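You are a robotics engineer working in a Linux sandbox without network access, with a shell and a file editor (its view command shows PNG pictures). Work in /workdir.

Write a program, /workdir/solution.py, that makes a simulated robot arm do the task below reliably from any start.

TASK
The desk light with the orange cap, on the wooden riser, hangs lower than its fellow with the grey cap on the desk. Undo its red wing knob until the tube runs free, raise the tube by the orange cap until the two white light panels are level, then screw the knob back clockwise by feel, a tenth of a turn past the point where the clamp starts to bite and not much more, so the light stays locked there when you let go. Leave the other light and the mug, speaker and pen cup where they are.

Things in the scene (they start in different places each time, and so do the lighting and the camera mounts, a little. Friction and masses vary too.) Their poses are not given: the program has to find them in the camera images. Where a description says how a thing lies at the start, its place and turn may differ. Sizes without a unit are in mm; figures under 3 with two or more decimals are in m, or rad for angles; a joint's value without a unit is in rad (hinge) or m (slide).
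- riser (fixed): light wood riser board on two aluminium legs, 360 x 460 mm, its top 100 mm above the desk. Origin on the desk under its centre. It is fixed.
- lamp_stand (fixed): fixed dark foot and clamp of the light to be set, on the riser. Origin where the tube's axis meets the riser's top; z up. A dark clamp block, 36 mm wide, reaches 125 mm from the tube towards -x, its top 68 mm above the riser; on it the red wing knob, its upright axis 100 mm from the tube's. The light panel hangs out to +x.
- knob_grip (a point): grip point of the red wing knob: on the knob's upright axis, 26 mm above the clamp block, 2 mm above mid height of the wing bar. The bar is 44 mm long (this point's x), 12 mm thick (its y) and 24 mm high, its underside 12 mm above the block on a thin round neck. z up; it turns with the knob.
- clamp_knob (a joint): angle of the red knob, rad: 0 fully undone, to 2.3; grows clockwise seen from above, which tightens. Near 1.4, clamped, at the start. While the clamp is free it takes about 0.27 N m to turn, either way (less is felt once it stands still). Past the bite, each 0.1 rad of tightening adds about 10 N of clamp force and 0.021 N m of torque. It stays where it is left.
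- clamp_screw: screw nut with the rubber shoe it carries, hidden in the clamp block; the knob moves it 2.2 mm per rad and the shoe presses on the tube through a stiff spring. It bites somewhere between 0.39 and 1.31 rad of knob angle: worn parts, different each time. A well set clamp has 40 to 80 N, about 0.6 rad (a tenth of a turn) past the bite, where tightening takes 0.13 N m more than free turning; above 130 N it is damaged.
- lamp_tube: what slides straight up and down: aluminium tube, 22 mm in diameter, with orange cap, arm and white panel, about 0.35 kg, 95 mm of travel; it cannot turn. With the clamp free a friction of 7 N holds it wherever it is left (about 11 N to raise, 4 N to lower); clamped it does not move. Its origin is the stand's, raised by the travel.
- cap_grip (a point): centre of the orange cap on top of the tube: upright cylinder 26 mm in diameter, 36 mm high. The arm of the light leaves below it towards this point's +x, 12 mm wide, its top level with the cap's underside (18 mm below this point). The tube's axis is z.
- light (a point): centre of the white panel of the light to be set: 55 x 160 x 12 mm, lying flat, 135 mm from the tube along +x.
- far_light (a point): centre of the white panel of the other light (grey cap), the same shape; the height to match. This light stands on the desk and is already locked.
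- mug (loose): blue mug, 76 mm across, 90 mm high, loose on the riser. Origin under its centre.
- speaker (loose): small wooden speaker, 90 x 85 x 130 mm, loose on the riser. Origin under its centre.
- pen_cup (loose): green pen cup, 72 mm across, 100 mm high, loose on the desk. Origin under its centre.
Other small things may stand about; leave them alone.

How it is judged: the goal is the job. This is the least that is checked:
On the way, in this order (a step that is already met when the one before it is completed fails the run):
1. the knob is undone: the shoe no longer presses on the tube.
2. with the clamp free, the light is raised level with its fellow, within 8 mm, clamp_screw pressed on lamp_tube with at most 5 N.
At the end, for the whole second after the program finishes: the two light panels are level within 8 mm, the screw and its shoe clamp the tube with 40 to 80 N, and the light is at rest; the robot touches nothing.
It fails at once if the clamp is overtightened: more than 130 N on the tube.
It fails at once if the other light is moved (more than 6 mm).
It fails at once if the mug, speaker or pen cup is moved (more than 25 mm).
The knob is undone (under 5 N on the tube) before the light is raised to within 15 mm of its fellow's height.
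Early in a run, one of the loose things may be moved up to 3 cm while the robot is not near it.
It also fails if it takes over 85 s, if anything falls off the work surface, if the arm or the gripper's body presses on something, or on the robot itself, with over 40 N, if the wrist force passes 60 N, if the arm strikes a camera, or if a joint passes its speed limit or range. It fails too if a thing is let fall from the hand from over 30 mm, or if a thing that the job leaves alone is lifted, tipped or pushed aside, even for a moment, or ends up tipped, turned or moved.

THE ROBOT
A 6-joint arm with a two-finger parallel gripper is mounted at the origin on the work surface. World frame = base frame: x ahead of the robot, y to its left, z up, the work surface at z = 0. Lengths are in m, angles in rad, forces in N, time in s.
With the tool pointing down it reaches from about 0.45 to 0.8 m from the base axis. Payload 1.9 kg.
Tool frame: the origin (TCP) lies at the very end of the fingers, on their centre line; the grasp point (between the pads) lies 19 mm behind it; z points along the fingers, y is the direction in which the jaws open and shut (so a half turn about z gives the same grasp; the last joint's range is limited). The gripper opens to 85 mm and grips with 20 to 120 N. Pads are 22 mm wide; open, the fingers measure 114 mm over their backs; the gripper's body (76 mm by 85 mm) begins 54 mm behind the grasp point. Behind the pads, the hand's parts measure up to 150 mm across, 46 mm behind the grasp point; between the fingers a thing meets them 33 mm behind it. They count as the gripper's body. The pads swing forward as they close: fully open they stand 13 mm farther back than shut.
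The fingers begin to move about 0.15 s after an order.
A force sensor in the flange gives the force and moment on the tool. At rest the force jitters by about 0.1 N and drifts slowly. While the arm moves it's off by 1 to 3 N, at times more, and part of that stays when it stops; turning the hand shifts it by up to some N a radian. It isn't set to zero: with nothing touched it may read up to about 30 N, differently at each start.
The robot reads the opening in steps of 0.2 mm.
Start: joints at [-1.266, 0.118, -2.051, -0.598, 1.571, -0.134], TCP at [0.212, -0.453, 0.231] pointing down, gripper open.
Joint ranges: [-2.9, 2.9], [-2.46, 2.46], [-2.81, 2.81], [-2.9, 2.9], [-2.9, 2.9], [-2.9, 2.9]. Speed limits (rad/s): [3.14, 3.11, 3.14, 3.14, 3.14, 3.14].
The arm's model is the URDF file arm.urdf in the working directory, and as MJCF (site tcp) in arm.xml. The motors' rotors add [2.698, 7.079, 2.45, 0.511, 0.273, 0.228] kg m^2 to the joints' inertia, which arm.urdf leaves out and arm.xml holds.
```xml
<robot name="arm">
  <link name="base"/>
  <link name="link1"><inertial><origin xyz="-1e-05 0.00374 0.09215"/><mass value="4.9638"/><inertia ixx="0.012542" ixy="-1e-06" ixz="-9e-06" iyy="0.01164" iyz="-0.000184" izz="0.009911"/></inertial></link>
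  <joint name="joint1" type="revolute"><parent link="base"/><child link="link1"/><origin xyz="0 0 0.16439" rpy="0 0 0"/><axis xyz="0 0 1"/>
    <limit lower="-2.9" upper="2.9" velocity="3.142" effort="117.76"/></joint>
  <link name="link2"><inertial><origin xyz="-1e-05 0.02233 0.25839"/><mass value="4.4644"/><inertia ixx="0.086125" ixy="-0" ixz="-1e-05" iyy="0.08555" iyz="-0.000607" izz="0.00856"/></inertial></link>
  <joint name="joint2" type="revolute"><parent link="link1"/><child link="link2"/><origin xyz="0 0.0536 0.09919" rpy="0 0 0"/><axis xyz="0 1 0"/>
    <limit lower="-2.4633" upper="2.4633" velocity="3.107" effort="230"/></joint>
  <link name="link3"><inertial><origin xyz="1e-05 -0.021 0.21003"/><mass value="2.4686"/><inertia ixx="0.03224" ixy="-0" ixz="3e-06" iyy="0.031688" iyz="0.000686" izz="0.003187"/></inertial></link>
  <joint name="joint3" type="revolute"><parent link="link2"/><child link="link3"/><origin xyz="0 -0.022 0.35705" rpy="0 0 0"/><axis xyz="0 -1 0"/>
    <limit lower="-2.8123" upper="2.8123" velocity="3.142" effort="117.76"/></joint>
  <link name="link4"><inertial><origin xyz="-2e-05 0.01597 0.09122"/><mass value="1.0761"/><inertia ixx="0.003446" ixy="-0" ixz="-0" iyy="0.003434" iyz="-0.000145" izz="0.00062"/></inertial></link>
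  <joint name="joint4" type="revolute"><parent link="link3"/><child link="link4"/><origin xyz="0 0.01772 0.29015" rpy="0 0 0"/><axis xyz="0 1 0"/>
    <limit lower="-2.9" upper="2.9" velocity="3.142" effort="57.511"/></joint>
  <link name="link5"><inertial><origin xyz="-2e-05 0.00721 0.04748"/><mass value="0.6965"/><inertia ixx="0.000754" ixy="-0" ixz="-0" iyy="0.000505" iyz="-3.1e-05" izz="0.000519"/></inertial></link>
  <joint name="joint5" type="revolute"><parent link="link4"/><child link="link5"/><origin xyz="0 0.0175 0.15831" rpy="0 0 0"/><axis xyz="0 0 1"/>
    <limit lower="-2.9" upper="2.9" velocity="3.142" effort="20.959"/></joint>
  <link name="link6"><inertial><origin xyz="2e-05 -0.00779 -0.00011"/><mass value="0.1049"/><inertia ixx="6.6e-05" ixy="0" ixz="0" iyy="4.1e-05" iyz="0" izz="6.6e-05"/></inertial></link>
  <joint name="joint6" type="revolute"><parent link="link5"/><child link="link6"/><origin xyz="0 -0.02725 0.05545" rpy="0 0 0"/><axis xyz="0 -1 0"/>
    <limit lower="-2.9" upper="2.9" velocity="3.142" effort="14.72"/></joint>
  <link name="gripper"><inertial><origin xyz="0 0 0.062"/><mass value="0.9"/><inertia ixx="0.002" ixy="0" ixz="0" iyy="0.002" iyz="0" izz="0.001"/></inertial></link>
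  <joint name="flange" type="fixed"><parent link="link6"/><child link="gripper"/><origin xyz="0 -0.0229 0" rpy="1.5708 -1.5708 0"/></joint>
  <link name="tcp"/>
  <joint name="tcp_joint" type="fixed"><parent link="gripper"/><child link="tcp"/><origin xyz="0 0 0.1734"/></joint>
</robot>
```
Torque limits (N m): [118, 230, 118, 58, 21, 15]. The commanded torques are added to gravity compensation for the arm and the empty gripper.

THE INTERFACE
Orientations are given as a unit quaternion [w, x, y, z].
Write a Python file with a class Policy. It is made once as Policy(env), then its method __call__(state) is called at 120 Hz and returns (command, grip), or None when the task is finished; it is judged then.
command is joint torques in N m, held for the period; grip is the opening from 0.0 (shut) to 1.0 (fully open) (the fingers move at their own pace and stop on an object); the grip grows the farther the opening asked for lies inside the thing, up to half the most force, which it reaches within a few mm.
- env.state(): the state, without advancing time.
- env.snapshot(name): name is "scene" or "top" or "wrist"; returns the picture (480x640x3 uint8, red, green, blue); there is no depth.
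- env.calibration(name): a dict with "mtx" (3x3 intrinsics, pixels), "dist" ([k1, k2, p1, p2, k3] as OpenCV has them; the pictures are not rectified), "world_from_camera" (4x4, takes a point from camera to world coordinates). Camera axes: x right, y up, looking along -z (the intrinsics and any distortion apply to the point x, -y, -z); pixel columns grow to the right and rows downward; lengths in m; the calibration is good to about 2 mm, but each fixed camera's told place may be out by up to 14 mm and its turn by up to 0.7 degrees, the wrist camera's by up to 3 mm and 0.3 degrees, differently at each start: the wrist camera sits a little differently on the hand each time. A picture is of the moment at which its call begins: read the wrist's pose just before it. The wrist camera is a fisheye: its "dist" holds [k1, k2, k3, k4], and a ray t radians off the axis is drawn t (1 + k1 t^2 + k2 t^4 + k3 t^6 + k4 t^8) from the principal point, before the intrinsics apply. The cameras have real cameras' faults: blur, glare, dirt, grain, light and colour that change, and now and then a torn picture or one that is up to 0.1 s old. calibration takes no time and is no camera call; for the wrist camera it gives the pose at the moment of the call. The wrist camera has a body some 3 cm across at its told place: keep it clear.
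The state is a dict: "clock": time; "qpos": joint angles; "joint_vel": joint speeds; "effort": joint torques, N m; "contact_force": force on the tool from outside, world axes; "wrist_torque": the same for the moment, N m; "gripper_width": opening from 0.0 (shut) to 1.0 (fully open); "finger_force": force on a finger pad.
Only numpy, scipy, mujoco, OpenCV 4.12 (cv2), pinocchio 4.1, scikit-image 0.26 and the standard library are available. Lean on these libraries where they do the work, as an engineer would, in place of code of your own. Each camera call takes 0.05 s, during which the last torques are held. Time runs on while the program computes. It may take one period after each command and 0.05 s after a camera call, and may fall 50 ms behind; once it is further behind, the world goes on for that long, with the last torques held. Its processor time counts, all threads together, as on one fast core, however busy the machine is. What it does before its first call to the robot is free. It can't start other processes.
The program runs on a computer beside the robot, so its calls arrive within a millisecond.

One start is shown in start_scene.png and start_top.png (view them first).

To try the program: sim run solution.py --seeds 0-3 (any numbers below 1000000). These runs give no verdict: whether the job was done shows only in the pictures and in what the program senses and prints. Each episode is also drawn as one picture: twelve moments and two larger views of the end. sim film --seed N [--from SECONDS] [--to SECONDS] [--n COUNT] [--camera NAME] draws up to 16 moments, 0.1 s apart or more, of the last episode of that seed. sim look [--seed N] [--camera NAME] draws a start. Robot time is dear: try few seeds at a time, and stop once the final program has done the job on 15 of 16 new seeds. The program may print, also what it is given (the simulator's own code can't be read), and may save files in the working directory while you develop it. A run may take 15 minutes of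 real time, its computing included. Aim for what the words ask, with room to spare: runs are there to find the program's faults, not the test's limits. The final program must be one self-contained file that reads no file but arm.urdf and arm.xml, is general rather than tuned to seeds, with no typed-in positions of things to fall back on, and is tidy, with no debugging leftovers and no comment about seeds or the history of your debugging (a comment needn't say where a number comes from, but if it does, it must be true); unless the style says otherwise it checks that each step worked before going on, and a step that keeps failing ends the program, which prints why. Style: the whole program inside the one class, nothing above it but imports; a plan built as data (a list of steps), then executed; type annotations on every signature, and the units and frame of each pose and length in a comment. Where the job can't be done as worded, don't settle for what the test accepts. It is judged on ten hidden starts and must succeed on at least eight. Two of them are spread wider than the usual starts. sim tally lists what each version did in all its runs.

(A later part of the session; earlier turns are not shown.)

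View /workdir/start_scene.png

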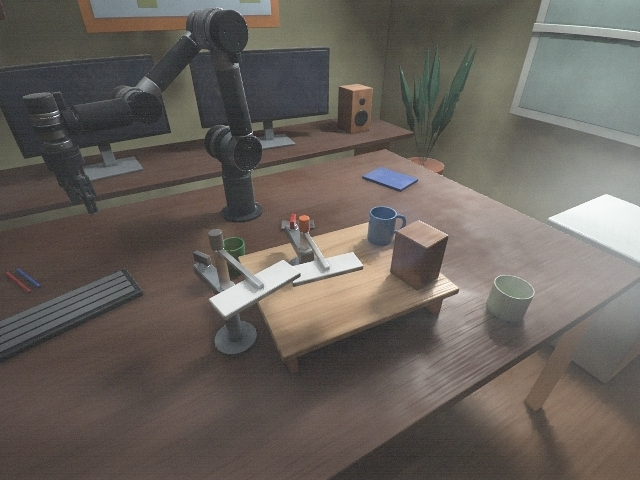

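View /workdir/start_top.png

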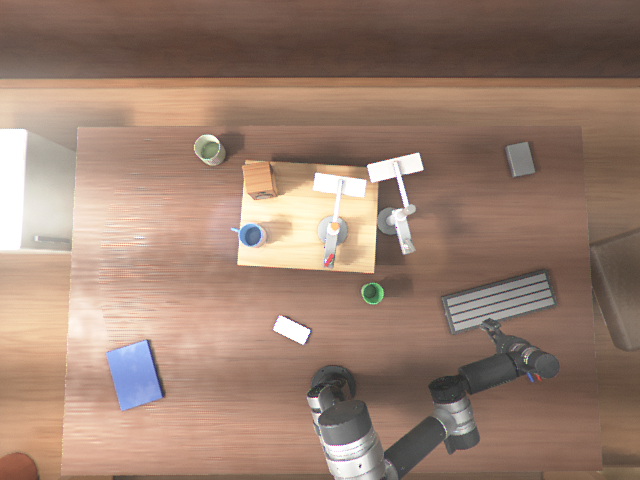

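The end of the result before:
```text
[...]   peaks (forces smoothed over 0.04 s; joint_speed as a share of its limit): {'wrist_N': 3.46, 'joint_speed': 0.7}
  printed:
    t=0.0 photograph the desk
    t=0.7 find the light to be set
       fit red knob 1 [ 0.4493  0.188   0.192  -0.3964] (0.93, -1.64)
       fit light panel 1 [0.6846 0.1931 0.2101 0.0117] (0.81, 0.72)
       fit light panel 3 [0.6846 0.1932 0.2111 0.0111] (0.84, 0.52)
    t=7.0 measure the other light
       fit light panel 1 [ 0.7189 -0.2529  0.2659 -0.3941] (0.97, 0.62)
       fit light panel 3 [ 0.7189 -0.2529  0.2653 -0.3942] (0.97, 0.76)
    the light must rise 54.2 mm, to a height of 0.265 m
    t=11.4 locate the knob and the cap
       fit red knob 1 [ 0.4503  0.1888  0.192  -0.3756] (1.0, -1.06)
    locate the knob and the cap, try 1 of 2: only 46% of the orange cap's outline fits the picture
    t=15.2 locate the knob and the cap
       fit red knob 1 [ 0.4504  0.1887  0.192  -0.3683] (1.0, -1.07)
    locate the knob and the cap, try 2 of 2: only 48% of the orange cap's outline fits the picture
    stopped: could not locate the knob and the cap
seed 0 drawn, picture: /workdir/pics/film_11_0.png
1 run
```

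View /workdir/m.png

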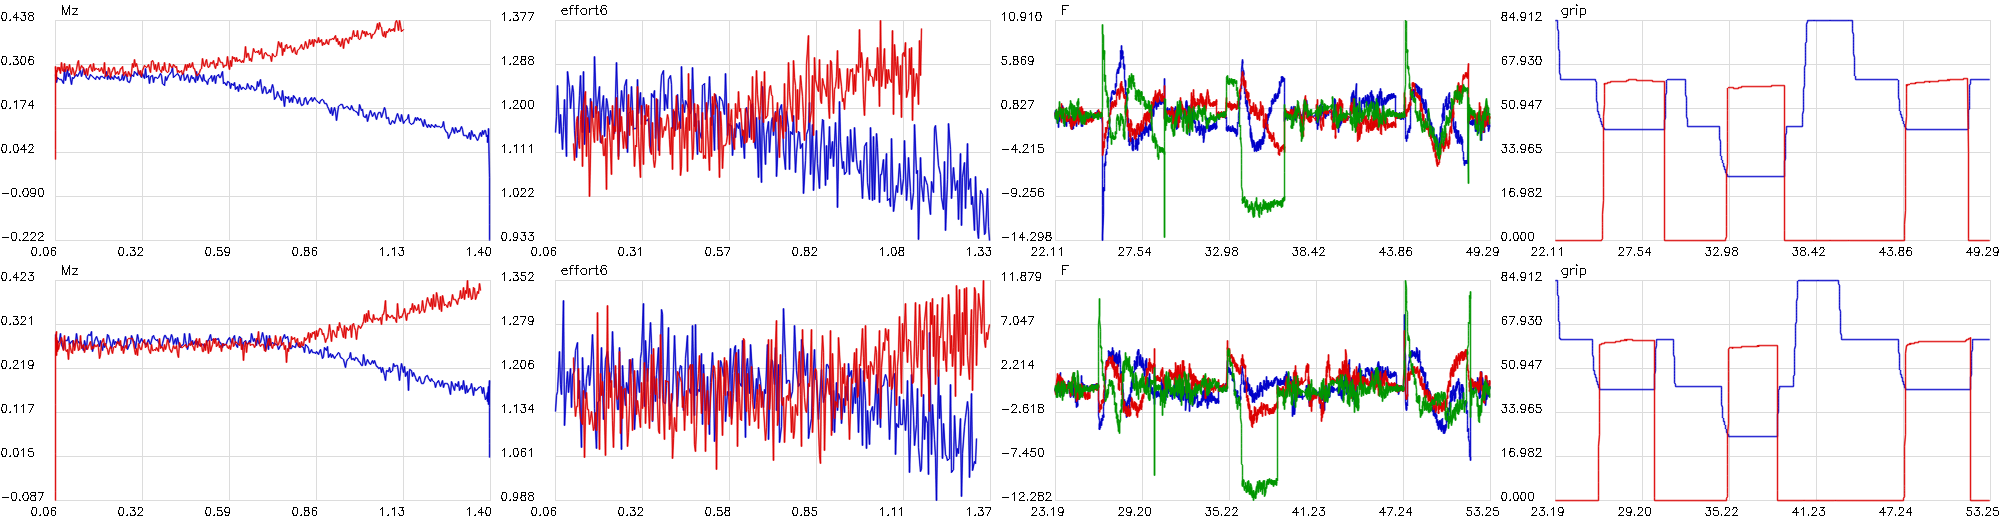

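```bash
cd /workdir; cat > dev/vm.py <<'E'
import sys,pickle,glob,cv2,numpy as np
D=pickle.load(open(sorted(glob.glob('data/r_*'))[-int(sys.argv[1])],'rb'))
im=[v['image'][...,::-1] for v in D['V']][:int(sys.argv[2])]
while len(im)%3: im.append(im[0]*0)
cv2.imwrite('m.png',np.vstack([np.hstack(im[i:i+3]) for i in range(0,len(im),3)]))
E
python dev/vm.py 1 12
```

View /workdir/m.png

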